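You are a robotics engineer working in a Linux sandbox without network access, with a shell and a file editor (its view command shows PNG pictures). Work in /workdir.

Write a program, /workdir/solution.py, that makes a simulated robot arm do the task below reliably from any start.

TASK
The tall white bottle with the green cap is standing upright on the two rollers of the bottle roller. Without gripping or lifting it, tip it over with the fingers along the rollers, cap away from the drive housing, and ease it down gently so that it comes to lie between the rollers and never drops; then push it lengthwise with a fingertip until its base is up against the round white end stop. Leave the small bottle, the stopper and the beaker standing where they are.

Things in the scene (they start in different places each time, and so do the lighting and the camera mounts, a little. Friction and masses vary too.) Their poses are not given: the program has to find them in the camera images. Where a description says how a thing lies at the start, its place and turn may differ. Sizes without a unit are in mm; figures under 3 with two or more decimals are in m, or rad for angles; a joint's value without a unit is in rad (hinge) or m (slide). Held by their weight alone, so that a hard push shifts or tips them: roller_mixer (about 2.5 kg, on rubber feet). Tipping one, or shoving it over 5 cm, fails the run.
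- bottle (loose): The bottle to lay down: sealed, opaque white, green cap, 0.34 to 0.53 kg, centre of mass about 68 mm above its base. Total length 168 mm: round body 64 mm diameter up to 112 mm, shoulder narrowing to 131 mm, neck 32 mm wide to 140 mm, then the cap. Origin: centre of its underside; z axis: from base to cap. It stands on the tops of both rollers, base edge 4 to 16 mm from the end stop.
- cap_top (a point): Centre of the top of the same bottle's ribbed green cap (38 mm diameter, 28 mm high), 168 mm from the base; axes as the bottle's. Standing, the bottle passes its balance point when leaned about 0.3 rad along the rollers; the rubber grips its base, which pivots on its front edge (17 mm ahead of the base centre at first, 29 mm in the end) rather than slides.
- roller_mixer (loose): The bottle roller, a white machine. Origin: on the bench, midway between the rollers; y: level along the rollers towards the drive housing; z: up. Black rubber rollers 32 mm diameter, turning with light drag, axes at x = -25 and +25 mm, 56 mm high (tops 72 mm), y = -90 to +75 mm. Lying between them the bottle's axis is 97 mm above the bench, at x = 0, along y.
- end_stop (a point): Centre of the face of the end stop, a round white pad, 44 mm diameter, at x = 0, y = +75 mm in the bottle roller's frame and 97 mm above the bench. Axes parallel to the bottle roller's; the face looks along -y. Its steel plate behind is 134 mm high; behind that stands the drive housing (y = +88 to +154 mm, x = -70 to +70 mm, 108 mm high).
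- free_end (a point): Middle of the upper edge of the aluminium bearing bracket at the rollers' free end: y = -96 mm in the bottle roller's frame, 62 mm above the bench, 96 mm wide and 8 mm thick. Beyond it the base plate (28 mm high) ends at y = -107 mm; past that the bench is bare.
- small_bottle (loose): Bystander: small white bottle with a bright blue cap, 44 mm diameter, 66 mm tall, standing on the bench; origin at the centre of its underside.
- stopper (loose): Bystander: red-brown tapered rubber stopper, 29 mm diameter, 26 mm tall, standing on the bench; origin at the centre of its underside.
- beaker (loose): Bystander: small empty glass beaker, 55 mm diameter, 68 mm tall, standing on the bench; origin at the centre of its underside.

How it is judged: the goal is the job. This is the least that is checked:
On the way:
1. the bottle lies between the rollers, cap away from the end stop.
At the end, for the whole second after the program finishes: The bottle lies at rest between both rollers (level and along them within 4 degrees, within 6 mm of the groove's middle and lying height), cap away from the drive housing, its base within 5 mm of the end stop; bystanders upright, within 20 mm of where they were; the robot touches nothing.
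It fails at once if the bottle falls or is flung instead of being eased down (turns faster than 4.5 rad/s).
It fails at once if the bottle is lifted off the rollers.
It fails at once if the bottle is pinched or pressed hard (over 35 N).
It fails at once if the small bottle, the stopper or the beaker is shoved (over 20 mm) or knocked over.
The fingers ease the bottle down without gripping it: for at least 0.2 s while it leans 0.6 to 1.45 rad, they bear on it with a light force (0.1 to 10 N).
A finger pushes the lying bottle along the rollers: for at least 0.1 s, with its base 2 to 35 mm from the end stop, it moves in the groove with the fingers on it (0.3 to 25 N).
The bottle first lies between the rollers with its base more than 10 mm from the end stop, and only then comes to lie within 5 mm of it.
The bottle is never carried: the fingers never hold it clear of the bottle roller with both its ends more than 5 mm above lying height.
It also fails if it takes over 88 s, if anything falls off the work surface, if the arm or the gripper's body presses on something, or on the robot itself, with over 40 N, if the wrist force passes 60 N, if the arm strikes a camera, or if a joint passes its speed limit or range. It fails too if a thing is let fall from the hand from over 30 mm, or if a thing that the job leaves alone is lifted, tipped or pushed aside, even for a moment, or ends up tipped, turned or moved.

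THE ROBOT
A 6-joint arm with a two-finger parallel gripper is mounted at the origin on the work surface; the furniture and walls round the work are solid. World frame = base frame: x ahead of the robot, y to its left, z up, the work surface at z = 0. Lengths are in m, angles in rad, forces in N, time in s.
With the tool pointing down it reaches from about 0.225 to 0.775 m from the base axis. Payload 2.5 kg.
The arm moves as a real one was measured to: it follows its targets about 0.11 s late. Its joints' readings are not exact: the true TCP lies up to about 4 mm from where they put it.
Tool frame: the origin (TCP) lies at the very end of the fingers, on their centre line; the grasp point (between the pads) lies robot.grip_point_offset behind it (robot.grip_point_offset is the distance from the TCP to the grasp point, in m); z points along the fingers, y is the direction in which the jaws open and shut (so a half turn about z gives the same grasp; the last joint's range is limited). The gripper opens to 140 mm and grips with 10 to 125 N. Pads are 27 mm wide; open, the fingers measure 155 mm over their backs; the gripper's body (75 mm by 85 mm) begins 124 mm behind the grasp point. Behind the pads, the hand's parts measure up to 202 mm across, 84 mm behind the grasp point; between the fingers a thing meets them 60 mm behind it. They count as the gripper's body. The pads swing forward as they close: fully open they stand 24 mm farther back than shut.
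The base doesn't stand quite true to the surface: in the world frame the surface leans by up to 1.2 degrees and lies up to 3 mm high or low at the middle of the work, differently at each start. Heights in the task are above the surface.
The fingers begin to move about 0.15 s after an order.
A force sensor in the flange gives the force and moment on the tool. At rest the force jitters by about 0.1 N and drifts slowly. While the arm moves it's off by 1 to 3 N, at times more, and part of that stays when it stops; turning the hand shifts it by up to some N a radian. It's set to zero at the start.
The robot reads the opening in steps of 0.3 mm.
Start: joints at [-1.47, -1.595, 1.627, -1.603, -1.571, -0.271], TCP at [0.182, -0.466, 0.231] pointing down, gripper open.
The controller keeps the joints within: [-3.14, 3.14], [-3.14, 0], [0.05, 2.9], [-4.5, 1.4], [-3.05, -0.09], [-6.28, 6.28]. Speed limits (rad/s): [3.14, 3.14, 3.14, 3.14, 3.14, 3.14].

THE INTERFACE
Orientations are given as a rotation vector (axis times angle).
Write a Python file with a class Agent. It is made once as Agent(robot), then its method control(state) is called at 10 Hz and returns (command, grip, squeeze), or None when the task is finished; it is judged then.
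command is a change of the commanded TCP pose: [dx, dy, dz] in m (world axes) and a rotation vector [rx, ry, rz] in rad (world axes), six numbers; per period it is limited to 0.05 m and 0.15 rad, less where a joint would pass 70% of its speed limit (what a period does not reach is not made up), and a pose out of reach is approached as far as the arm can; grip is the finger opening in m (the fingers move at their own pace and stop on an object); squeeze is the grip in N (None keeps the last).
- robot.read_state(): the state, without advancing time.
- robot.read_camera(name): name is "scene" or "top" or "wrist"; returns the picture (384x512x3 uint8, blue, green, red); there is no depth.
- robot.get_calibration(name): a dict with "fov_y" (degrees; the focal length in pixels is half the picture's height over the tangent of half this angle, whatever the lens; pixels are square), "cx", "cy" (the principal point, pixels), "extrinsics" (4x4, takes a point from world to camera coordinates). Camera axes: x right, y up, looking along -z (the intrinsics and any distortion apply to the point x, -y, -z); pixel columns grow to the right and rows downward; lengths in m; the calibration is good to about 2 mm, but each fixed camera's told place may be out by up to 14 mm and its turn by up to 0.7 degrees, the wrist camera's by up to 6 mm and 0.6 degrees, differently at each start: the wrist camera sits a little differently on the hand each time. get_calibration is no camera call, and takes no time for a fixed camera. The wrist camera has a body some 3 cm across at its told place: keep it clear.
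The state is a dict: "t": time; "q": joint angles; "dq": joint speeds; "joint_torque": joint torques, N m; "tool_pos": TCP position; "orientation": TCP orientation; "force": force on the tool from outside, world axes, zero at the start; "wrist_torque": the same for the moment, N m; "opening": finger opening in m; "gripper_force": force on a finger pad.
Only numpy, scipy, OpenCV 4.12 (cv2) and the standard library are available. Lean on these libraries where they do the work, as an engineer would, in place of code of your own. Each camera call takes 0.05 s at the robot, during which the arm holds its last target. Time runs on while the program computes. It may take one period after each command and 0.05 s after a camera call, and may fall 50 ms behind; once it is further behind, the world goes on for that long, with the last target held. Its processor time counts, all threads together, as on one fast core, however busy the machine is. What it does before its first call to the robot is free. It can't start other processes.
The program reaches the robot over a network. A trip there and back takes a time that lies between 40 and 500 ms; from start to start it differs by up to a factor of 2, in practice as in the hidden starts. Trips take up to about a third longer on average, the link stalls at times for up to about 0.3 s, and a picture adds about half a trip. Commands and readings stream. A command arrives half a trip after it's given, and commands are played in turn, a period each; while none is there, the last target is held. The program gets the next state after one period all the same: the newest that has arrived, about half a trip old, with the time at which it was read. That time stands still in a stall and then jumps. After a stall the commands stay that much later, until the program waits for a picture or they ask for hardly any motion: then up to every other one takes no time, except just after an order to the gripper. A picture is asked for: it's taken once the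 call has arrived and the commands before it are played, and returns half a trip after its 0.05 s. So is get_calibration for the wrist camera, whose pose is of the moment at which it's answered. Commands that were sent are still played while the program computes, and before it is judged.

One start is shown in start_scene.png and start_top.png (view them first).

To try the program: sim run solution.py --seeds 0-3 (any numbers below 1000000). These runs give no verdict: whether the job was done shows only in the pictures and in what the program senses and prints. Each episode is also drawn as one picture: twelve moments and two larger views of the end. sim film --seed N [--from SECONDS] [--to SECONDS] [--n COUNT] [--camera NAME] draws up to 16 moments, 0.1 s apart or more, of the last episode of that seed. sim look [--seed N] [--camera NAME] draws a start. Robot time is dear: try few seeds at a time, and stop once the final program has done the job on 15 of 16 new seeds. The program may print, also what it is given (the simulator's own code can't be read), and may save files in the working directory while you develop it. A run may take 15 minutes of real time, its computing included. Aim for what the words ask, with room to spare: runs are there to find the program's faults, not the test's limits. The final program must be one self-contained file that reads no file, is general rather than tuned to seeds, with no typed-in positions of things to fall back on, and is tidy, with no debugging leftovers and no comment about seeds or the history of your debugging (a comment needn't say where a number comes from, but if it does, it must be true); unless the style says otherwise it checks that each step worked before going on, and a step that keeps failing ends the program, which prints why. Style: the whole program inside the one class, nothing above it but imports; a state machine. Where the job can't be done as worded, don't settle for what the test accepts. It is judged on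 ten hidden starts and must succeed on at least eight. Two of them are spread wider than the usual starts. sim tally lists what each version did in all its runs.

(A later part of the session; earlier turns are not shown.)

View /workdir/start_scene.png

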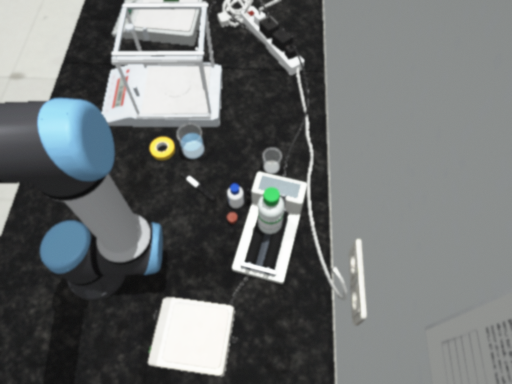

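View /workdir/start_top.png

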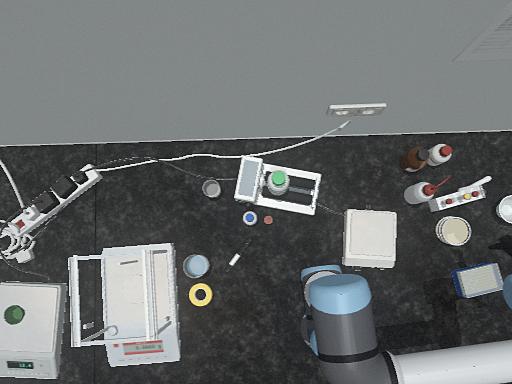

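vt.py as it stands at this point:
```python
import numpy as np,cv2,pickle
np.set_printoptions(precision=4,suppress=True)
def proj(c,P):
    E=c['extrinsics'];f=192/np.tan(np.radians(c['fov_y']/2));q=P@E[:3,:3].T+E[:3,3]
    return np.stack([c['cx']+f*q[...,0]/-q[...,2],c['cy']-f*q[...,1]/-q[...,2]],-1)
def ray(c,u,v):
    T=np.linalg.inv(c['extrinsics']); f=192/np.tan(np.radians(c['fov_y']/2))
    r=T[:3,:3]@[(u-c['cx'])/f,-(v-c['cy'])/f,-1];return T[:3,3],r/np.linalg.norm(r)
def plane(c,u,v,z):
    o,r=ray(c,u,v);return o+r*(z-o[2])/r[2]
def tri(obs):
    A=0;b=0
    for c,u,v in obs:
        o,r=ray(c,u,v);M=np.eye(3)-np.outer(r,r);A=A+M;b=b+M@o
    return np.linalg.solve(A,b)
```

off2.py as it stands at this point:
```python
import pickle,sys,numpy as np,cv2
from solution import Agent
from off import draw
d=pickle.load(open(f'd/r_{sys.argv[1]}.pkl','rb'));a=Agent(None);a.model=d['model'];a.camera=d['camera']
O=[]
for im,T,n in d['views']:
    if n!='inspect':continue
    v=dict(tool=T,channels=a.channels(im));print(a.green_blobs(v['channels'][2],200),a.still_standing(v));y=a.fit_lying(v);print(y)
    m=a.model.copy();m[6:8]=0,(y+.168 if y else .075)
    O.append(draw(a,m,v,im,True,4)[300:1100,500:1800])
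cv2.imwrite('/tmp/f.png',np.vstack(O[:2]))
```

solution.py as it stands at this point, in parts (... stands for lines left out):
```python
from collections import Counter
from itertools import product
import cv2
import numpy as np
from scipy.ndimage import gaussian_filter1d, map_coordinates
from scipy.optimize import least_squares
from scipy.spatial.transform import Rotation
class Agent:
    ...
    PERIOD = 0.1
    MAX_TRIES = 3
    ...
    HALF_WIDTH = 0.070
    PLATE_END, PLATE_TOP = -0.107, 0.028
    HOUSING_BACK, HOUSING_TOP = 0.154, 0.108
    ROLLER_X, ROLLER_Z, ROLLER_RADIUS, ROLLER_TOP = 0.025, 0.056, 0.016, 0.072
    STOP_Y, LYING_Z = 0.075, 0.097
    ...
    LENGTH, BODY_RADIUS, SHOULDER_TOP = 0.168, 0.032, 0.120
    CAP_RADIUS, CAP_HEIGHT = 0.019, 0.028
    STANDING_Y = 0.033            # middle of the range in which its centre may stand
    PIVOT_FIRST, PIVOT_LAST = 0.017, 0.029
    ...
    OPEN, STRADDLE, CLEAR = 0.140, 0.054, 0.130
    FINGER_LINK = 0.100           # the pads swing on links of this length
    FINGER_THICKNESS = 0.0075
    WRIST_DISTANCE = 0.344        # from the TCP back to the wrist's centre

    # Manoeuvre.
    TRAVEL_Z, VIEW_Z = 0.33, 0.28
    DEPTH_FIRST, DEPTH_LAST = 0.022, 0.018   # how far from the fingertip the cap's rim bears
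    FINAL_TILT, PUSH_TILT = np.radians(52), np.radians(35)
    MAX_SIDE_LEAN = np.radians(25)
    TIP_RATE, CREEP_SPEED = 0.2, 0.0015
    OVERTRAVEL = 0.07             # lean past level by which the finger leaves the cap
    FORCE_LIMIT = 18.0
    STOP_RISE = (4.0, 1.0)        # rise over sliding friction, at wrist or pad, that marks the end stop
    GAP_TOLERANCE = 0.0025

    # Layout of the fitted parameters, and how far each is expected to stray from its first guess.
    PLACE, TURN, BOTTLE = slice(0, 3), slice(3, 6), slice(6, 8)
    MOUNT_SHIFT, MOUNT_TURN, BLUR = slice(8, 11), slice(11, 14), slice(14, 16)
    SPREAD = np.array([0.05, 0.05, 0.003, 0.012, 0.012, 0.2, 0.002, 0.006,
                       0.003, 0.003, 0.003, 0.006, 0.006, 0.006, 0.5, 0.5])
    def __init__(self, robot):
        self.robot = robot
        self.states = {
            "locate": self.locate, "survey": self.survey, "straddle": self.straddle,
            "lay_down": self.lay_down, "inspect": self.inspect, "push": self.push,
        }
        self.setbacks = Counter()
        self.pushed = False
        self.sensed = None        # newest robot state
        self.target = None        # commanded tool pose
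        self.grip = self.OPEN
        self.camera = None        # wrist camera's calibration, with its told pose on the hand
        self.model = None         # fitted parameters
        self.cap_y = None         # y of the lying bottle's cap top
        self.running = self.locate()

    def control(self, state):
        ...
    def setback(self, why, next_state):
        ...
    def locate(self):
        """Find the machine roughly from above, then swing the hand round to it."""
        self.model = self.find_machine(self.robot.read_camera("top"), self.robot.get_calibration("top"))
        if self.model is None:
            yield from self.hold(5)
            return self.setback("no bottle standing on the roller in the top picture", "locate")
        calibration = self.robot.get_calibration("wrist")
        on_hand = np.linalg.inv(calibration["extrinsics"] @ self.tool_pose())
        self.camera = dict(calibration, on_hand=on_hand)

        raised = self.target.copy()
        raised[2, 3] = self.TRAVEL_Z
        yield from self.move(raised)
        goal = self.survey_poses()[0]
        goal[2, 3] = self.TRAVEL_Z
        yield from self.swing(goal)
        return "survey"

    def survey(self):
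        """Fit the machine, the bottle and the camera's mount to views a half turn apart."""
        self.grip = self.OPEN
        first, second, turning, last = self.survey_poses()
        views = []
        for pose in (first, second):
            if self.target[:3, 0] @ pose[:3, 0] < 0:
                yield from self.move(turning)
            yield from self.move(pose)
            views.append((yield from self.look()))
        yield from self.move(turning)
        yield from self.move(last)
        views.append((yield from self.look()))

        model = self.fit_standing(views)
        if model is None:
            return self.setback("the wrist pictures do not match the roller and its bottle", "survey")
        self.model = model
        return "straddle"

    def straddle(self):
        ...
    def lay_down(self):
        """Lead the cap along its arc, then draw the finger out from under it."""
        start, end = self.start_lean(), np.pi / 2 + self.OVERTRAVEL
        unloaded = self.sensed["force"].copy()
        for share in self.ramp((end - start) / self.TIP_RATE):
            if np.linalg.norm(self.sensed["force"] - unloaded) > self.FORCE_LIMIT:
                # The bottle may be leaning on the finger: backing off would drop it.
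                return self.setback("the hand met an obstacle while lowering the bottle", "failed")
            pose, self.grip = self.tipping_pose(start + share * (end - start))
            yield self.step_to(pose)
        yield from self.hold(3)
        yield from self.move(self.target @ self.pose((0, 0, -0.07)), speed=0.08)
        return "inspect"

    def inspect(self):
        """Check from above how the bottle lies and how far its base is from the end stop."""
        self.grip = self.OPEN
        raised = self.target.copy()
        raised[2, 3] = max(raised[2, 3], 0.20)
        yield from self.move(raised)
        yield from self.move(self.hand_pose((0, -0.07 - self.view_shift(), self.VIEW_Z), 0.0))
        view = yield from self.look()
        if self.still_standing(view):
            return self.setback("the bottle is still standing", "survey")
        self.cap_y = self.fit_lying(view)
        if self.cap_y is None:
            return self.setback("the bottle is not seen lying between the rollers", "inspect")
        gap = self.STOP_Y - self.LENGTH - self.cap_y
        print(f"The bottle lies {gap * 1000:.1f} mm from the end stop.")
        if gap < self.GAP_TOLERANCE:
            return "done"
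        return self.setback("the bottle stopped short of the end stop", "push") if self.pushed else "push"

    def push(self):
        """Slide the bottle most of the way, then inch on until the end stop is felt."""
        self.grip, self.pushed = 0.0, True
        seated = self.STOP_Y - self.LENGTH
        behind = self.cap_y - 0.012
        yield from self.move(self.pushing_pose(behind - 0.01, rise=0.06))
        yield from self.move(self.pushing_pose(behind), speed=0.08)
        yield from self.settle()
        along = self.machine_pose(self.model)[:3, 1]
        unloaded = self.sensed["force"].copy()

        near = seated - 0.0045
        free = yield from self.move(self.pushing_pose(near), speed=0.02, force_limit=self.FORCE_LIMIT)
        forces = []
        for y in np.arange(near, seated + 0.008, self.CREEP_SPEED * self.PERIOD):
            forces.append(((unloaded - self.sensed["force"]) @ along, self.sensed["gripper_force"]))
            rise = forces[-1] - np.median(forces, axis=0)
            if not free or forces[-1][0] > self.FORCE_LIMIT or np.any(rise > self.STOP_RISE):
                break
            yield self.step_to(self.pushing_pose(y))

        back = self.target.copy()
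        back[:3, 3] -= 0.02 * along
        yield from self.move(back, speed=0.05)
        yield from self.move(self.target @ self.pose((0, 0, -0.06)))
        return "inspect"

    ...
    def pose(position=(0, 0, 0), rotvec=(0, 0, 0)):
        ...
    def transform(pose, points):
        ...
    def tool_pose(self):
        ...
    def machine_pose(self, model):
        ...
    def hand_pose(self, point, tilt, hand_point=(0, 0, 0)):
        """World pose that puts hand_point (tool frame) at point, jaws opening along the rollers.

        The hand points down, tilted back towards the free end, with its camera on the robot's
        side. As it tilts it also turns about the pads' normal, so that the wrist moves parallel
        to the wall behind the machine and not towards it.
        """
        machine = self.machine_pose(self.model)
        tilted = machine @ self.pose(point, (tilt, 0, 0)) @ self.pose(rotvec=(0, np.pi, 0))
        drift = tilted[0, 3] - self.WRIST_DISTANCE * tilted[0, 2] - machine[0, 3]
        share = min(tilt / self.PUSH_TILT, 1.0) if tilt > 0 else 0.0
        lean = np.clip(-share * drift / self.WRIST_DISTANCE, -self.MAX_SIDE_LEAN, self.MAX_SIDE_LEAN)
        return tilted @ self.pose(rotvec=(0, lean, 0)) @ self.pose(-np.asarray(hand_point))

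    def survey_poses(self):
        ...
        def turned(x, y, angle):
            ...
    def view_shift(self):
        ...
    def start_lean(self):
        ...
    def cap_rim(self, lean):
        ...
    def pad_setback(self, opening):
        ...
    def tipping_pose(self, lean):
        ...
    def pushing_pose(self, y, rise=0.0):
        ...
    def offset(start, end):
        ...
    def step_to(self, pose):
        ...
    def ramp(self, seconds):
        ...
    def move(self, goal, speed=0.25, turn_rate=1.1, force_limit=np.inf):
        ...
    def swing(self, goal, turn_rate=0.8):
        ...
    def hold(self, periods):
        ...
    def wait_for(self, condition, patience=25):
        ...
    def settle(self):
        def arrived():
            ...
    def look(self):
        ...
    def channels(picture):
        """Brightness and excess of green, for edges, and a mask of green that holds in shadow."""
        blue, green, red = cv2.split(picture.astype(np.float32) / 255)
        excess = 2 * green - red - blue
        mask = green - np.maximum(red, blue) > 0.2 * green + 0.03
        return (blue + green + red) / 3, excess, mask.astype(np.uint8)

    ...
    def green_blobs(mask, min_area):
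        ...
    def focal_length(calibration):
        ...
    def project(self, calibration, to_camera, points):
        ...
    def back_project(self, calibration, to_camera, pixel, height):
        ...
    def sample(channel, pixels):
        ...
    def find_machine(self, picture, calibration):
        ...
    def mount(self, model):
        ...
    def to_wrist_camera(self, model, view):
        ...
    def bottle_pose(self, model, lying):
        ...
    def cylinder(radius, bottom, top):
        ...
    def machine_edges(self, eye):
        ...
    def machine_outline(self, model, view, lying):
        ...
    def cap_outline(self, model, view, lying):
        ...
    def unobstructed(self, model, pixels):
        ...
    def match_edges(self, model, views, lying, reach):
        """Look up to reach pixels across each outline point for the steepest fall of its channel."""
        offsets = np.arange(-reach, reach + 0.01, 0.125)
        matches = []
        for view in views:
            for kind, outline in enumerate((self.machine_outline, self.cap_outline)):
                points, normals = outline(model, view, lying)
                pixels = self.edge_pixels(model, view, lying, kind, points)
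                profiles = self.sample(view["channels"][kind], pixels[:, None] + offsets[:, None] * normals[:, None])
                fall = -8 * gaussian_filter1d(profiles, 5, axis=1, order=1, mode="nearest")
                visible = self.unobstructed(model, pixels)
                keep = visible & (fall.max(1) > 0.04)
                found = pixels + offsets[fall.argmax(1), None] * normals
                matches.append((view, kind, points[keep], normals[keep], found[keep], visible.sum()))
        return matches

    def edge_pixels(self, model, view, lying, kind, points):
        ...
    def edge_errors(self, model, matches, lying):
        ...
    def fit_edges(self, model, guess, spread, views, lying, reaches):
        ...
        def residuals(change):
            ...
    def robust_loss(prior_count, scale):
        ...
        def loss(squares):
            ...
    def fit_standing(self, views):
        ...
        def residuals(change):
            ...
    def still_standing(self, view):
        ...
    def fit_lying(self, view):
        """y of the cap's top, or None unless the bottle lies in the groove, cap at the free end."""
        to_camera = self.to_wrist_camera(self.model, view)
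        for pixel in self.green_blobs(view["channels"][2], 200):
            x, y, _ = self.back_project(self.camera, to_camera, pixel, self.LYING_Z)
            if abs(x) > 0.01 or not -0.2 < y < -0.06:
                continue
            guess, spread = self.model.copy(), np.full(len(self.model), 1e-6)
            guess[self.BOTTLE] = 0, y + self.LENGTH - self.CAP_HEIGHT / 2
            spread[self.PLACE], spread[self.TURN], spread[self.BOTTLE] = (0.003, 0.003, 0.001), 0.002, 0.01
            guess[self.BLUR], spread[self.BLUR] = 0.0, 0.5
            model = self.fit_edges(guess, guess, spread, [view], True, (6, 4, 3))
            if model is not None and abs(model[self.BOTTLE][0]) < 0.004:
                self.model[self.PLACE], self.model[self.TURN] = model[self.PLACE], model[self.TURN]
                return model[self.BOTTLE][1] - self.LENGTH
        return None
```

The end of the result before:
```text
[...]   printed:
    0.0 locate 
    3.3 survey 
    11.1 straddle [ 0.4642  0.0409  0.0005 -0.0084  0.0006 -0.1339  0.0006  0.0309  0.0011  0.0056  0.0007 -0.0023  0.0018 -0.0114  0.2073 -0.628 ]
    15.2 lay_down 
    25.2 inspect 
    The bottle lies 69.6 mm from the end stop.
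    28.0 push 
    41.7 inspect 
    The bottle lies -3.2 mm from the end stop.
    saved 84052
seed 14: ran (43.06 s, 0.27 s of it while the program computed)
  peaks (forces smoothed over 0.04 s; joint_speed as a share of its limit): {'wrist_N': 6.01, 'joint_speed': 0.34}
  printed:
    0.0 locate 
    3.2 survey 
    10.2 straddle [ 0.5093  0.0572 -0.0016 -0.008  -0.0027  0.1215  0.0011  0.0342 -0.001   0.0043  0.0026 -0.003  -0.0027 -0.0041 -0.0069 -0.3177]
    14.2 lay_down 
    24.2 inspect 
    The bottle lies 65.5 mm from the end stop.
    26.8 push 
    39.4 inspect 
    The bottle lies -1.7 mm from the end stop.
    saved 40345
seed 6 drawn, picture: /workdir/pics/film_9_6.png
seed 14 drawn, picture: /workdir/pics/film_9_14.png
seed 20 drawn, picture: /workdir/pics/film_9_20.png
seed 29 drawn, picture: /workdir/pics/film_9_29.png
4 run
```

```bash
cd /workdir; cat > off3.py <<'E'
import pickle,sys,numpy as np,cv2
from solution import Agent
np.set_printoptions(precision=2,suppress=True,linewidth=200)
O=[]
for k in sys.argv[1:]:
  d=pickle.load(open(f'd/r_{k}.pkl','rb'));a=Agent(None);a.model=d['model'];a.camera=d['camera']
  im,T,n=d['views'][-1];v=dict(tool=T,channels=a.channels(im));print(a.fit_lying(v))
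  m=a.model.copy();m[6:8]=0,.075
  X,Y=np.meshgrid(np.arange(-.11,.1,.00025),np.arange(-.04,.04,.00025));P=np.stack([Y,X,0.097+np.sqrt(np.clip(np.where(X<-.06,.019,.032)**2-Y**2,0,1))],-1)
  px=a.project(a.camera,a.to_wrist_camera(m,v),P).astype(np.float32);o=cv2.remap(im,px[...,0],px[...,1],cv2.INTER_CUBIC)
  for y in (-.093,-.065,.075):c=int(round((y+.11)/.00025));o[::4,c]=0,0,255
  for x in (-.019,.019):o[int(round((x+.04)/.00025)),:200:4]=0,0,255
  O.append(o)
  M=a.match_edges(m,[v],True,4);m[14:]=0;print(a.edge_errors(m,M,True)[1]);print((M[1][2][:,2]*1e3).round())
  L=d['log'];Mi=np.linalg.inv(a.machine_pose(m))
  c=[(a.transform(Mi@a.pose(s['tool_pos'],s['orientation']),(0,.0075,0))[1]*1e3,s['gripper_force']) for n,s,T,g in L if n=='push'];c=np.array(c);i=c[:,0].argmax();print(c[i-9:i+1].T)
  g=np.array([s['gripper_force'] for n,s,T,g in L if n=='lay_down']);print(g[::2])
cv2.imwrite('/tmp/f.png',np.vstack([np.hstack(O[i:i+2]) for i in range(0,len(O)-1,2)]))
E
python3 off3.py 42458 26378 84052 40345
```

View /tmp/f.png

View /workdir/pics/film_9_6.png

```text
-0.09098586057849593
[-2.13 -2.25 -2.25 -2.38 -2.25 -2.25 -1.63 -0.13  1.12  0.87  0.62  0.62  0.62  0.5   0.62  0.75  0.87  0.87  1.37  3.25  2.75  1.38  0.25  0.12  0.   -0.25 -0.37 -0.25]
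[142. 145. 149. 152. 155. 159. 162. 165. 168. 168. 168. 168. 168. 168. 168. 168. 168. 168. 168. 168. 166. 163. 160. 156. 153. 150. 146. 143.]
[]
[0.   0.   0.   0.   0.   0.19 0.17 0.23 0.22 0.17 0.13 0.07 0.01 0.   0.1  0.2  0.2  0.25 0.29 0.3  0.37 0.37 0.44 0.47 0.51 0.54 0.56 0.62 0.66 0.55 0.74 0.77 0.81 0.85 0.89 0.87 0.97 0.68 0.6
 0.6  0.38 0.07 0.   0.   0.   0.   0.   0.   0.   0.  ]
-0.09028040298109552
[-1.   -1.   -1.   -1.   -1.12 -0.87  0.12  1.37  2.5   1.63  1.5   1.25  1.25  1.37  1.5   1.37  1.5   1.62  1.62  1.75  1.    0.   -0.88 -1.   -1.   -0.88 -1.   -0.88]
[142. 145. 149. 152. 155. 159. 162. 165. 168. 168. 168. 168. 168. 168. 168. 168. 168. 168. 168. 168. 166. 163. 160. 156. 153. 150. 146. 143.]
[]
[0.   0.   0.   0.   0.15 0.18 0.19 0.17 0.15 0.11 0.06 0.   0.   0.14 0.14 0.46 0.04 0.14 0.26 0.35 0.41 0.46 0.48 0.51 0.16 0.55 0.57 0.48 0.68 0.6  0.61 0.34 0.6  0.72 0.72 0.68 0.64 0.55 0.54
 0.53 0.   0.   0.   0.   0.   0.   0.   0.   0.   0.  ]
-0.08987197644874412
[-2.62 -2.62 -2.62 -2.5  -2.37 -1.38 -0.63  1.75  1.87  1.75  1.5   1.75  1.62  1.75  1.75  1.87  1.88  2.37  3.25  2.87  2.25  0.63  0.25  0.25  0.63  0.63  0.38]
[145. 149. 152. 155. 159. 162. 165. 168. 168. 168. 168. 168. 168. 168. 168. 168. 168. 168. 168. 166. 163. 160. 156. 153. 150. 146. 143.]
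[]
[0.   0.   0.   0.   0.25 0.23 0.22 0.15 0.15 0.13 0.1  0.05 0.   0.03 0.11 0.   0.31 0.34 0.38 0.38 0.43 0.46 0.51 0.56 0.61 0.66 0.71 0.72 0.78 0.82 0.87 0.91 1.   0.97 0.92 0.99 0.92 0.72 0.66
 0.66 0.37 0.   0.   0.   0.   0.   0.   0.   0.   0.  ]
-0.09146458148319246
[-0.5  -0.5  -0.5  -0.63 -0.25  0.    0.38  1.38  2.37  0.63  0.37  0.38  0.5   0.5   0.5   0.5   0.75  0.75  0.75  0.87 -0.25 -0.88 -1.5  -1.5  -1.5  -1.5  -1.38 -1.38]
[142. 146. 149. 152. 156. 159. 162. 166. 168. 168. 168. 168. 168. 168. 168. 168. 168. 168. 168. 168. 166. 163. 159. 156. 153. 149. 146. 143.]
[]
[0.   0.   0.   0.   0.16 0.2  0.23 0.22 0.18 0.12 0.06 0.   0.   0.12 0.18 0.28 0.22 0.28 0.26 0.31 0.33 0.41 0.4  0.4  0.44 0.46 0.51 0.54 0.56 0.6  0.63 0.61 0.64 0.71 0.74 0.72 0.58 0.53 0.53
 0.55 0.   0.   0.   0.   0.   0.   0.   0.   0.   0.  ]
```

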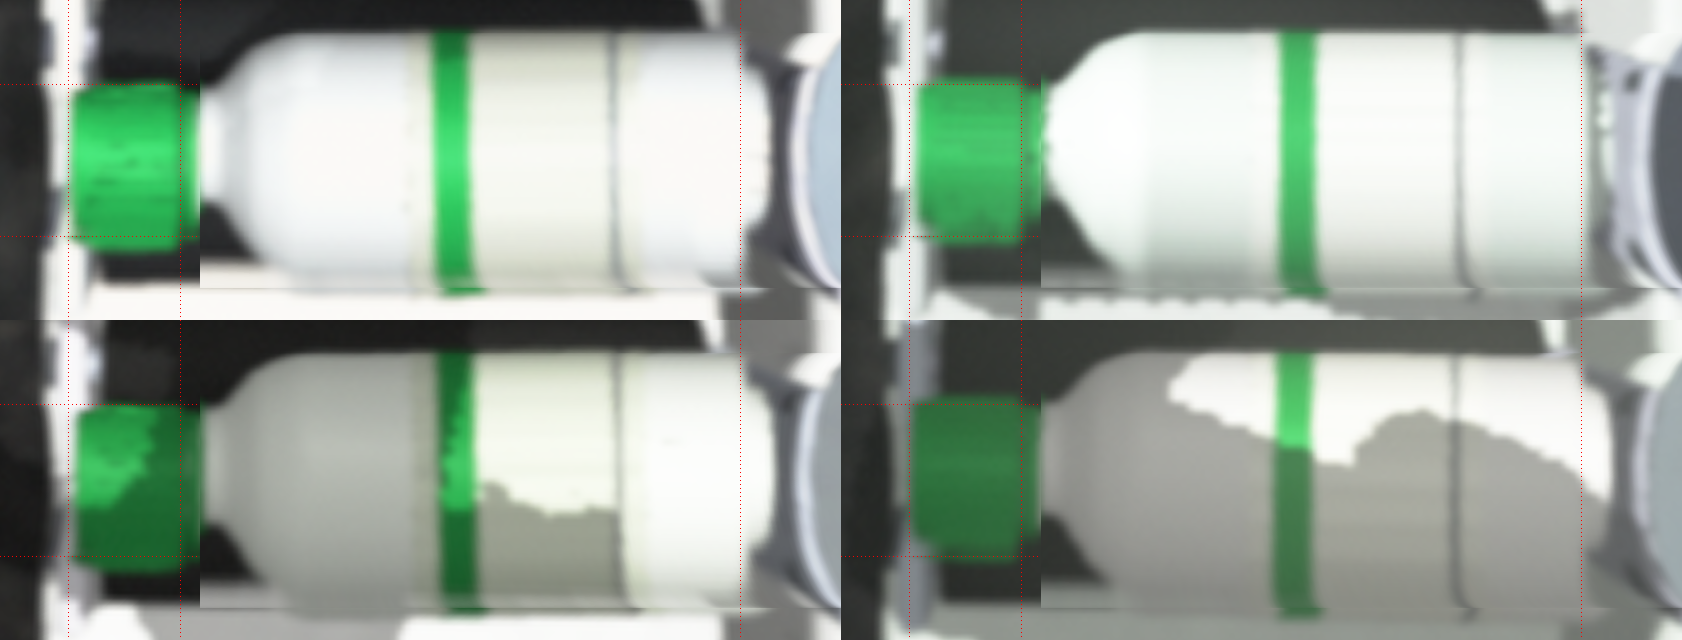

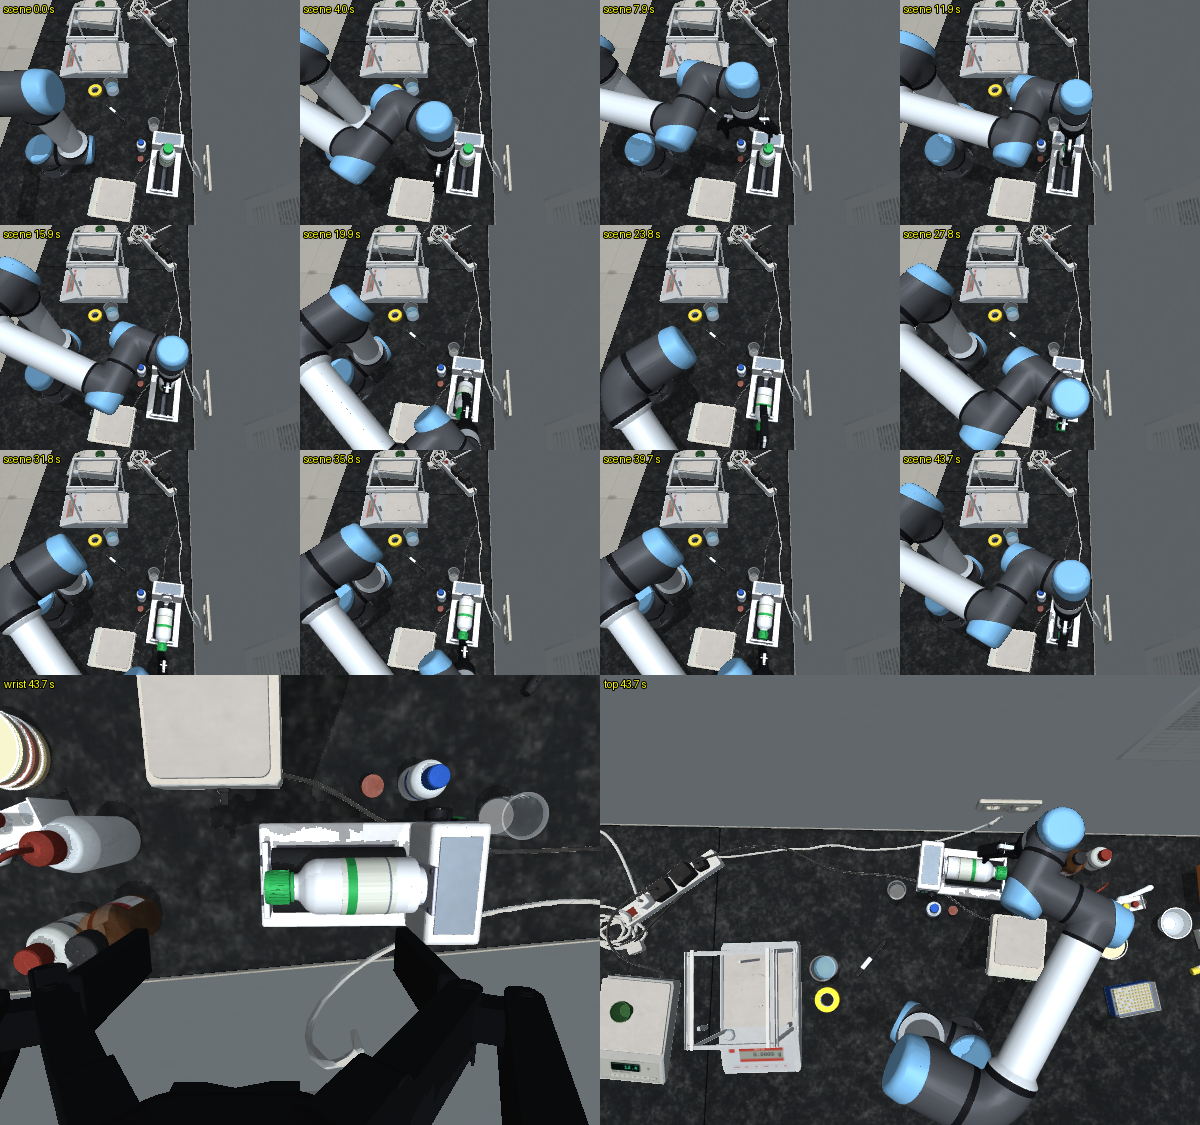

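```bash
cd /workdir; python3 - <<'E'
import pickle,numpy as np,cv2
d=pickle.load(open('d/r_42458.pkl','rb'))
O=[cv2.resize(d['views'][i][0],None,fx=1.75,fy=1.75,interpolation=2) for i in (0,3)]
cv2.imwrite('/tmp/t.png',np.hstack(O))
E
cat > off4.py <<'E'
import pickle,sys,glob,numpy as np,cv2
from solution import Agent
np.set_printoptions(precision=2,suppress=True,linewidth=200)
for G in (1,1.6,2.2):
 class A(Agent):
  @staticmethod
  def channels(p):
    b,g,r=cv2.split((p.astype(np.float32)/255)**G)
    return (b+g+r)/3*G,(2*g-r-b)*G,Agent.channels(p)[2]
 print(G)
 for k in sorted(glob.glob('d/r_*')):
  d=pickle.load(open(k,'rb'));a=A(None);a.model=d['model'].copy();a.model[8:]=0;a.model[2:5]=0;a.model[6:8]=0,.033;a.camera=d['camera']
  V=[dict(tool=T,channels=a.channels(im)) for im,T,n in d['views']]
  a.model=a.fit_standing(V[:3]);m=a.model.copy();E=np.concatenate(a.edge_errors(m,a.match_edges(m,V[:3],False,3),False))
  print(k,m[[2,6,7,8,9,10]]*1e3,np.degrees(m[[3,4,5,11,12,13]]),m[14:],np.median(abs(E)).round(2),np.array([-93-1e3*(a.fit_lying(v) or np.nan) for v in V[3:5]]))
E
python3 off4.py
```

View /tmp/t.png

```text
1
d/r_26378.pkl [ 0.25 -0.42 30.64  0.1   1.2   0.01] [-0.26 -0.1  -1.3   0.27 -0.15 -0.31] [-0.01 -0.41] 0.24 [68.59 -2.8 ]
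d/r_40345.pkl [-1.59  1.14 34.15 -0.99  4.34  2.59] [-0.46 -0.16  6.96 -0.17 -0.15 -0.23] [-0.01 -0.32] 0.2 [65.54 -1.63]
d/r_42458.pkl [-0.48  4.56 35.42 -0.91  2.43  1.04] [ 0.28  0.68 -5.16  0.04 -0.03 -0.41] [ 0.05 -0.48] 0.18 [63.6  -2.17]
d/r_49136.pkl [-3.92  1.27 36.23  0.63  5.45  5.23] [  0.85   0.09 -12.01  -0.08   0.31   0.04] [ 0.17 -0.49] 0.22 [64.67 -2.09]
d/r_84052.pkl [ 0.55  0.57 30.92  1.1   5.61  0.69] [-0.49  0.04 -7.67 -0.13  0.1  -0.65] [ 0.21 -0.63] 0.17 [69.64 -3.2 ]
1.6
d/r_26378.pkl [ 0.18 -0.56 31.34  0.02  0.75 -0.02] [-0.09 -0.11 -1.26  0.33 -0.17 -0.3 ] [-0.26 -0.3 ] 0.24 [68.09 -2.63]
d/r_40345.pkl [-1.51  1.27 34.41 -1.06  4.02  2.44] [-0.41 -0.25  6.97 -0.13 -0.16 -0.21] [-0.23 -0.18] 0.2 [65.24 -1.3 ]
d/r_42458.pkl [-0.41  4.56 34.87 -1.02  1.82  0.82] [ 0.08  0.61 -5.27  0.12 -0.04 -0.45] [-0.28 -0.44] 0.19 [63.69 -1.22]
d/r_49136.pkl [-3.91  1.14 36.48  0.56  5.16  5.15] [  0.88   0.1  -11.98  -0.04   0.3    0.06] [-0.09 -0.5 ] 0.25 [67.02 -1.55]
d/r_84052.pkl [ 0.53  0.22 31.22  1.05  5.16  0.61] [-0.41  0.05 -7.74 -0.07  0.1  -0.67] [-0.07 -0.49] 0.2 [69.63 -2.57]
2.2
d/r_26378.pkl [ 0.03 -0.66 31.33 -0.02  0.54  0.09] [-0.09 -0.11 -1.22  0.36 -0.18 -0.27] [-0.44 -0.24] 0.31 [68.05 -2.13]
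d/r_40345.pkl [-1.6   1.07 34.31 -1.08  3.74  2.47] [-0.46 -0.25  6.99 -0.1  -0.16 -0.18] [-0.39  0.06] 0.23 [65.27 -0.88]
d/r_42458.pkl [-0.57  3.85 34.23 -1.17  1.15  0.84] [-0.07  0.75 -5.32  0.2  -0.06 -0.47] [-0.49 -0.26] 0.24 [63.86 -0.35]
d/r_49136.pkl [-4.39  0.6  35.07  0.5   5.1   5.63] [  0.55   0.33 -11.94  -0.04   0.27   0.07] [-0.22 -0.31] 0.22 [67.56 -0.45]
d/r_84052.pkl [ 0.25 -0.13 30.29  0.83  4.41  0.73] [-0.65  0.08 -7.81  0.02  0.07 -0.68] [-0.27  0.  ] 0.25 [70.19 -1.48]
```

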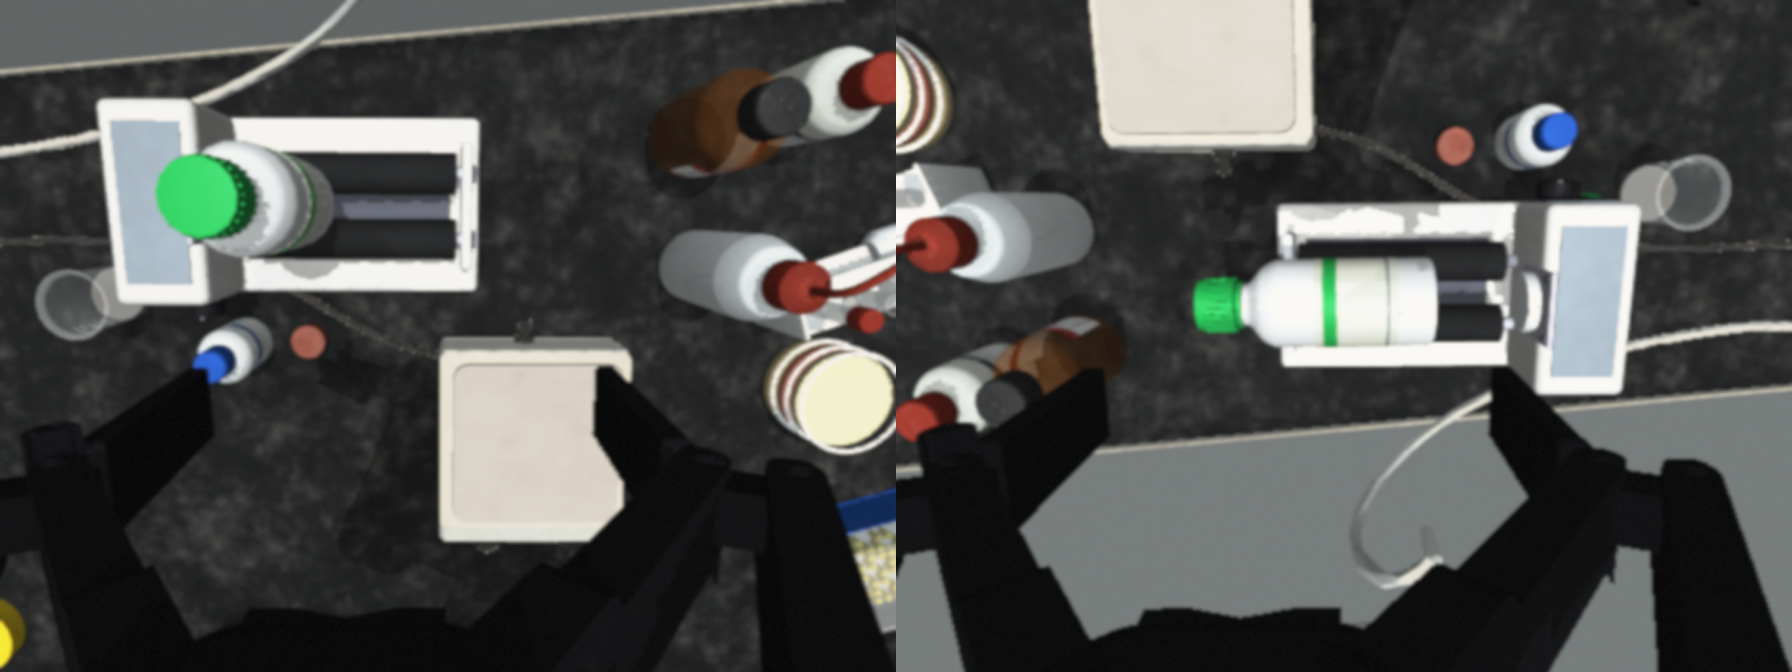

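```bash
cd /workdir; cat > clr.py <<'E'
from vt import *
from solution import Agent
d=pickle.load(open('d/r_42458.pkl','rb'));a=Agent(None);a.model=d['model'].copy();a.camera=d['camera']
C=[dict(a.camera,extrinsics=np.linalg.inv(d['views'][i][1]@a.mount(a.model))) for i in (0,3)]
T=lambda p,q:tri([(C[0],p[0]/1.75,p[1]/1.75),(C[1],(q[0]-896)/1.75,q[1]/1.75)])
wash=T((805,288),(932,244));brown=T((783,104),(1005,401));box=T((630,352),(1102,146));box2=T((441,352),(1313,146))
print('wash',wash,'shoulder',T((760,277),(985,238)),'brown',brown,'box',box,box2)
print('wall',plane(C[0],400/1.75,38/1.75,0),plane(C[1],400/1.75,423/1.75,0))
def hand(T,o):
    P=[]
    sb=a.pad_setback(o)
    prof=[(o/2+.0075,-sb,.0135),(o/2+.012,-sb-.05,.0135),(o/2+.03,-sb-.065,.018),(.063+o*.27,-.103,.018),(.063,-.16,.018),(.043,-.16,.038),(.04,-.25,.04)]
    for (y0,z0,w0),(y1,z1,w1) in zip(prof,prof[1:]):
        for u in np.linspace(0,1,6):
            for sx in(-1,0,1):
                for sy in(-1,1):P.append((sx*(w0+u*(w1-w0)),sy*(y0+u*(y1-y0)),z0+u*(z1-z0)))
    P+=[(.071+i,.017+j,-.223+k) for i in(-.015,.015) for j in(-.015,.015) for k in(-.015,.015)]
    return a.transform(T,P)
def cyl(P,c,r,h):
    dr=np.hypot(*(P[:,:2]-c[:2]).T)-r;dz=P[:,2]-h
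    return np.where((dr>0)&(dz>0),np.hypot(dr,dz),np.maximum(dr,dz)).min()
def boxd(P):
    dx=P[:,0]-(box[0]+(P[:,1]-box[1])*(box2[0]-box[0])/(box2[1]-box[1]));dy=P[:,1]-box2[1];dz=P[:,2]-box[2]
    D=np.stack([dx,dy,dz],1);return np.where((D>0).any(1),np.linalg.norm(np.maximum(D,0),axis=1),D.max(1)).min()
import sys
for x,y,yaw in [(.495,-.02,-5),(.464,.04,-8),(.46,0,-12),(.45,-.03,-15),(.5,-.04,0),(.51,-.04,12),(.47,-.04,0),(.5,-.06,0)]:
    a.model[:]=0;a.model[:2]=x,y;a.model[5]=np.radians(yaw);a.model[7]=.028
    E,o=a.tipping_pose(np.pi/2+a.OVERTRAVEL)
    W=a.withdrawn(E) if hasattr(a,'withdrawn') else E@a.pose((0,0,-.07))
    r=[]
    for P in (np.vstack([hand(a.tipping_pose(l)[0],a.tipping_pose(l)[1]) for l in (1.2,1.4,1.64)]),hand(W,.14),hand(a.pushing_pose(-.178),0)):
        r.append(np.array([min(cyl(P,wash,.034,wash[2]-.04),cyl(P,wash,.017,wash[2]+.02)),min(cyl(P,brown,.036,brown[2]-.035),cyl(P,brown,.018,brown[2])),boxd(P)])*1e3)
    print(x,y,yaw,*[q.round() for q in r])
E
python3 clr.py
```

```text
wash [ 0.4217 -0.3177  0.1579] shoulder [ 0.4209 -0.3197  0.1027] brown [ 0.5354 -0.3198  0.1217] box [ 0.3643 -0.2356  0.0761] [ 0.3785 -0.085   0.0779]
wall [ 0.6266 -0.0741  0.    ] [ 0.6204 -0.1289  0.    ]
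0.495 -0.02 -5 [19. 32. 96.] [ 11.  16. 106.] [23. 27. 99.]
0.464 0.04 -8 [47. 91. 50.] [28. 68. 62.] [18. 83. 53.]
0.46 0 -12 [23. 72. 37.] [-6. 59. 52.] [-10.  80.  41.]
0.45 -0.03 -15 [-1. 69. 21.] [-12.  69.  38.] [-13.  91.  26.]
0.5 -0.04 0 [ 23.   8. 119.] [ 27.  -0. 125.] [ 32.  13. 122.]
0.51 -0.04 12 [ 29.   6. 151.] [ 54. -11. 165.] [ 69.   7. 169.]
0.47 -0.04 0 [ 1. 25. 89.] [-3. 29. 96.] [13. 33. 93.]
0.5 -0.06 0 [ 23.  -6. 120.] [ 30.   4. 127.] [ 30.   8. 124.]
```

```bash
cd /workdir; python3 - <<'E'
s=open('solution.py').read()
def rep(a,b):
    global s
    assert s.count(a)==1,a
    s=s.replace(a,b)
rep("np.radians(52), np.radians(35)","np.radians(48), np.radians(22)")
rep("share = min(tilt / self.PUSH_TILT, 1.0) if tilt > 0 else 0.0","share = min(tilt / self.PUSH_TILT, 1.0)")
rep('''        yield from self.move(self.target @ self.pose((0, 0, -0.07)), speed=0.08)
        return "inspect"
''','''        yield from self.move(self.target @ self.pose((0, 0, -self.DEPTH_LAST - 0.016)), speed=0.05)
        return "inspect"
''')
rep('''        self.grip = self.OPEN
        raised = self.target.copy()
        raised[2, 3] = max(raised[2, 3], 0.20)
        yield from self.move(raised)
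''','''        raised = self.target.copy()
        raised[2, 3] = max(raised[2, 3], 0.20)
        yield from self.move(raised, speed=0.15)
        self.grip = self.OPEN
''')
rep('''        back[:3, 3] -= 0.02 * along
        yield from self.move(back, speed=0.05)
        yield from self.move(self.target @ self.pose((0, 0, -0.06)))
''','''        back[:3, 3] -= 0.02 * along
        yield from self.move(back, speed=0.05)
''')
rep("self.pushing_pose(behind - 0.01, rise=0.06)","self.pushing_pose(behind, rise=0.07)")
rep("excess = 2 * green - red - blue","excess = 2 * (2 * green ** 2 - red ** 2 - blue ** 2)   # squared: roughly linear light")
rep("fall.max(1) > 0.04","fall.max(1) > 0.025")
rep("abs(model[self.BOTTLE][0]) < 0.004","abs(model[self.BOTTLE][0]) < 0.006")
rep("GAP_TOLERANCE = 0.0025","GAP_TOLERANCE = 0.002")
open('solution.py','w').write(s)
E
sed -i 's/E@a.pose((0,0,-.07))/E@a.pose((0,0,-.034))/; s/hand(W,.14)/hand(W,.13)/' clr.py; python3 clr.py
cat > summ.py <<'E'
import pickle,sys,numpy as np,cv2
from solution import Agent
np.set_printoptions(precision=2,suppress=True,linewidth=250)
O=[]
for k in sys.argv[1:]:
  d=pickle.load(open(f'd/r_{k}.pkl','rb'));a=Agent(None);a.model=d['model'].copy();a.camera=d['camera']
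  V=[dict(tool=T,channels=a.channels(im)) for im,T,n in d['views']]
  m=a.model.copy();M=a.match_edges(m,V[:3],False,3)
  print(k,'agree',[round((abs(e)<1.5).sum()/x[-1],2) for e,x in zip(a.edge_errors(m,M,False),M)] and np.array([(abs(e)<1.5).sum()/x[-1] for e,x in zip(a.edge_errors(m,M,False),M)]),end=' ')
  for v in V[3:]:
    y=a.fit_lying(v);m=a.model.copy();m[6:8]=0,(y or 0)+.168;m[14:]=0;M=a.match_edges(m,[v],True,3)
    print(np.array([(abs(e)<1.5).sum()/x[-1] for e,x in zip(a.edge_errors(m,M,True),M)]),'gap %.1f'%(-93-1e3*(y or np.nan)),end=' ')
  L=d['log'];Mi=np.linalg.inv(a.machine_pose(d['model']))
  c=np.array([(*a.transform(Mi@a.pose(s['tool_pos'],s['orientation']),(0,.0075,0))[1:]*1e3,s['gripper_force']) for n,s,T,g in L if n=='push']);c=c[c[:,1]<100];i=c[:,0].argmax()
  print('\n  push end y %.1f pad slide %.2f peak %.2f'%(c[i,0],np.median(c[i-30:i-10,2]),c[:,2].max()),'age',np.median(np.diff([s['t'] for n,s,T,g in L])).round(2))
  g=np.array([s['gripper_force'] for n,s,T,g in L if n=='lay_down']);print('  ',' '.join('%d'%round(x*10) for x in g))
  im=d['views'][-1][0];O.append(cv2.resize(im[70:270,150:450],None,fx=1.5,fy=1.5,interpolation=2))
while len(O)%4:O.append(O[0]*0)
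cv2.imwrite('/tmp/f.png',np.vstack([np.hstack(O[i:i+4]) for i in range(0,len(O),4)]))
E
cat solution.py devtail.py > dev.py;  sim run dev.py --seeds 1,6,21,13 | tee out.txt;  python3 summ.py $(awk '/saved/{print $2}' out.txt)
```

```text
wash [ 0.4217 -0.3177  0.1579] shoulder [ 0.4209 -0.3197  0.1027] brown [ 0.5354 -0.3198  0.1217] box [ 0.3643 -0.2356  0.0761] [ 0.3785 -0.085   0.0779]
wall [ 0.6266 -0.0741  0.    ] [ 0.6204 -0.1289  0.    ]
0.495 -0.02 -5 [27. 34. 96.] [ 21.  25. 100.] [ 24.  48. 100.]
0.464 0.04 -8 [ 61. 102.  50.] [58. 88. 55.] [ 53. 102.  54.]
0.46 0 -12 [34. 80. 37.] [21. 72. 43.] [15. 96. 42.]
0.45 -0.03 -15 [ 8. 74. 21.] [-7. 75. 27.] [ -9. 104.  28.]
0.5 -0.04 0 [ 26.  10. 119.] [ 26.   4. 121.] [ 43.  33. 122.]
0.51 -0.04 12 [ 37.  10. 154.] [ 49.  -2. 164.] [ 76.  27. 169.]
0.47 -0.04 0 [ 7. 28. 89.] [-0. 24. 91.] [14. 47. 93.]
0.5 -0.06 0 [ 23.  -3. 121.] [ 26.  -1. 123.] [ 39.  24. 124.]
seed 1: ran (44.56 s, 0.28 s of it while the program computed)
  peaks (forces smoothed over 0.04 s; joint_speed as a share of its limit): {'wrist_N': 6.5, 'joint_speed': 0.34}
  printed:
    0.0 locate 
    4.1 survey 
    11.5 straddle [ 0.4809  0.2674 -0.0036 -0.0064  0.0173  0.1546  0.0011  0.0323  0.0046  0.0027  0.0043  0.0024 -0.0009 -0.008  -0.0109 -0.3363]
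    15.6 lay_down 
    25.4 inspect 
    The bottle lies 65.8 mm from the end stop.
    28.6 push 
    40.4 inspect 
    The bottle lies -0.6 mm from the end stop.
    saved 88630
seed 6: ran (43.28 s, 0.29 s of it while the program computed)
  peaks (forces smoothed over 0.04 s; joint_speed as a share of its limit): {'wrist_N': 6.38, 'joint_speed': 0.34}
  printed:
    0.0 locate 
    3.0 survey 
    10.4 straddle [ 0.495  -0.0204 -0.0006  0.0025  0.0125 -0.0905  0.0041  0.035  -0.0011  0.0014  0.0009  0.0029 -0.0009 -0.0077  0.054  -0.308 ]
    14.4 lay_down 
    24.2 inspect 
    The bottle lies 63.0 mm from the end stop.
    27.2 push 
    39.3 inspect 
    The bottle lies -1.0 mm from the end stop.
    saved 42458
seed 21: ran (43.46 s, 0.28 s of it while the program computed)
  peaks (forces smoothed over 0.04 s; joint_speed as a share of its limit): {'wrist_N': 4.71, 'joint_speed': 0.35}
  printed:
    0.0 locate 
    4.1 survey 
    11.3 straddle [ 0.4883  0.1701 -0.0021 -0.0129  0.0177 -0.214   0.0023  0.0393  0.0012 -0.0008  0.0019 -0.0009  0.0066 -0.0052  0.1322 -0.3853]
    15.3 lay_down 
    25.1 inspect 
    The bottle lies 55.7 mm from the end stop.
    27.9 push 
    39.5 inspect 
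    The bottle lies -1.1 mm from the end stop.
    saved 51380
seed 13: ran (43.92 s, 0.28 s of it while the program computed)
  peaks (forces smoothed over 0.04 s; joint_speed as a share of its limit): {'wrist_N': 5.38, 'joint_speed': 0.34}
  printed:
    0.0 locate 
    3.1 survey 
    10.5 straddle [ 0.5098  0.033  -0.0024  0.0106  0.0109 -0.137  -0.0001  0.0402 -0.0019  0.0016  0.0029 -0.0047  0.0052 -0.0014  0.0493 -0.3212]
    14.7 lay_down 
    24.5 inspect 
    The bottle lies 57.6 mm from the end stop.
    27.7 push 
    39.8 inspect 
    The bottle lies -1.3 mm from the end stop.
    saved 12023
seed 1 drawn, picture: /workdir/pics/film_13_1.png
seed 6 drawn, picture: /workdir/pics/film_13_6.png
seed 13 drawn, picture: /workdir/pics/film_13_13.png
seed 21 drawn, picture: /workdir/pics/film_13_21.png
4 run
88630 agree [1.   0.9  0.99 1.   0.82 0.88] [0.94 0.64] gap 66.0 [0.95 0.71] gap -0.6 
  push end y -92.3 pad slide 1.41 peak 2.92 age 0.1
   0 0 0 0 0 0 0 2 2 2 2 2 2 2 2 2 2 2 2 1 1 1 0 0 0 0 3 2 2 2 2 3 3 3 3 3 3 4 4 4 5 5 5 5 5 5 6 6 6 6 6 7 7 7 7 8 8 8 8 8 9 9 9 9 10 10 10 10 10 10 11 11 10 7 6 6 6 6 6 6 5 0 0 0 0 0 0 0 0 0 0 0 0 0 0 0 0 0
42458 agree [1.   0.88 0.99 1.   0.95 0.93] [1.   0.68] gap 63.4 [1.   0.71] gap -0.9 
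  push end y -92.0 pad slide 1.32 peak 2.97 age 0.1
   0 0 0 0 0 0 0 0 0 2 2 2 2 2 3 2 2 2 2 1 1 1 1 0 0 0 0 0 1 1 0 0 0 3 0 0 0 0 0 0 0 1 1 5 1 1 1 2 2 2 2 6 7 2 7 3 3 3 6 3 4 9 9 9 9 10 10 10 10 11 11 11 10 10 7 6 6 6 6 6 0 1 0 0 0 0 0 0 0 0 0 0 0 0 0 0 0 0
51380 agree [0.99 0.93 0.96 1.   0.97 0.95] [0.96 0.82] gap 56.0 [0.96 0.79] gap -1.0 
  push end y -91.9 pad slide 1.01 peak 2.39 age 0.1
   0 0 0 0 0 0 0 2 2 2 2 2 2 2 1 1 1 1 1 1 1 0 0 0 0 0 1 2 2 2 2 2 3 2 2 3 3 3 3 3 3 3 3 4 4 4 4 4 4 4 5 5 5 5 5 6 6 6 6 6 6 6 7 6 6 6 6 7 7 7 7 7 5 5 5 5 5 5 1 0 0 0 0 0 0 0 0 0 0 0 0 0 0 0 0 0 0 0
12023 agree [1.   0.9  0.99 1.   0.92 0.95] [1.   0.64] gap 58.0 [1.   0.75] gap -1.1 
  push end y -91.2 pad slide 0.98 peak 2.60 age 0.1
   0 0 0 0 0 0 0 0 0 1 2 2 2 2 1 1 1 1 1 1 1 1 1 0 0 0 0 0 1 2 2 2 2 3 5 2 2 3 2 3 3 3 3 3 3 3 4 4 4 4 4 4 4 5 5 5 5 5 5 6 6 6 6 5 6 6 7 7 6 7 7 7 5 8 6 6 6 5 5 5 5 4 3 0 0 0 0 0 0 0 0 0 0 0 0 0 0 0
```

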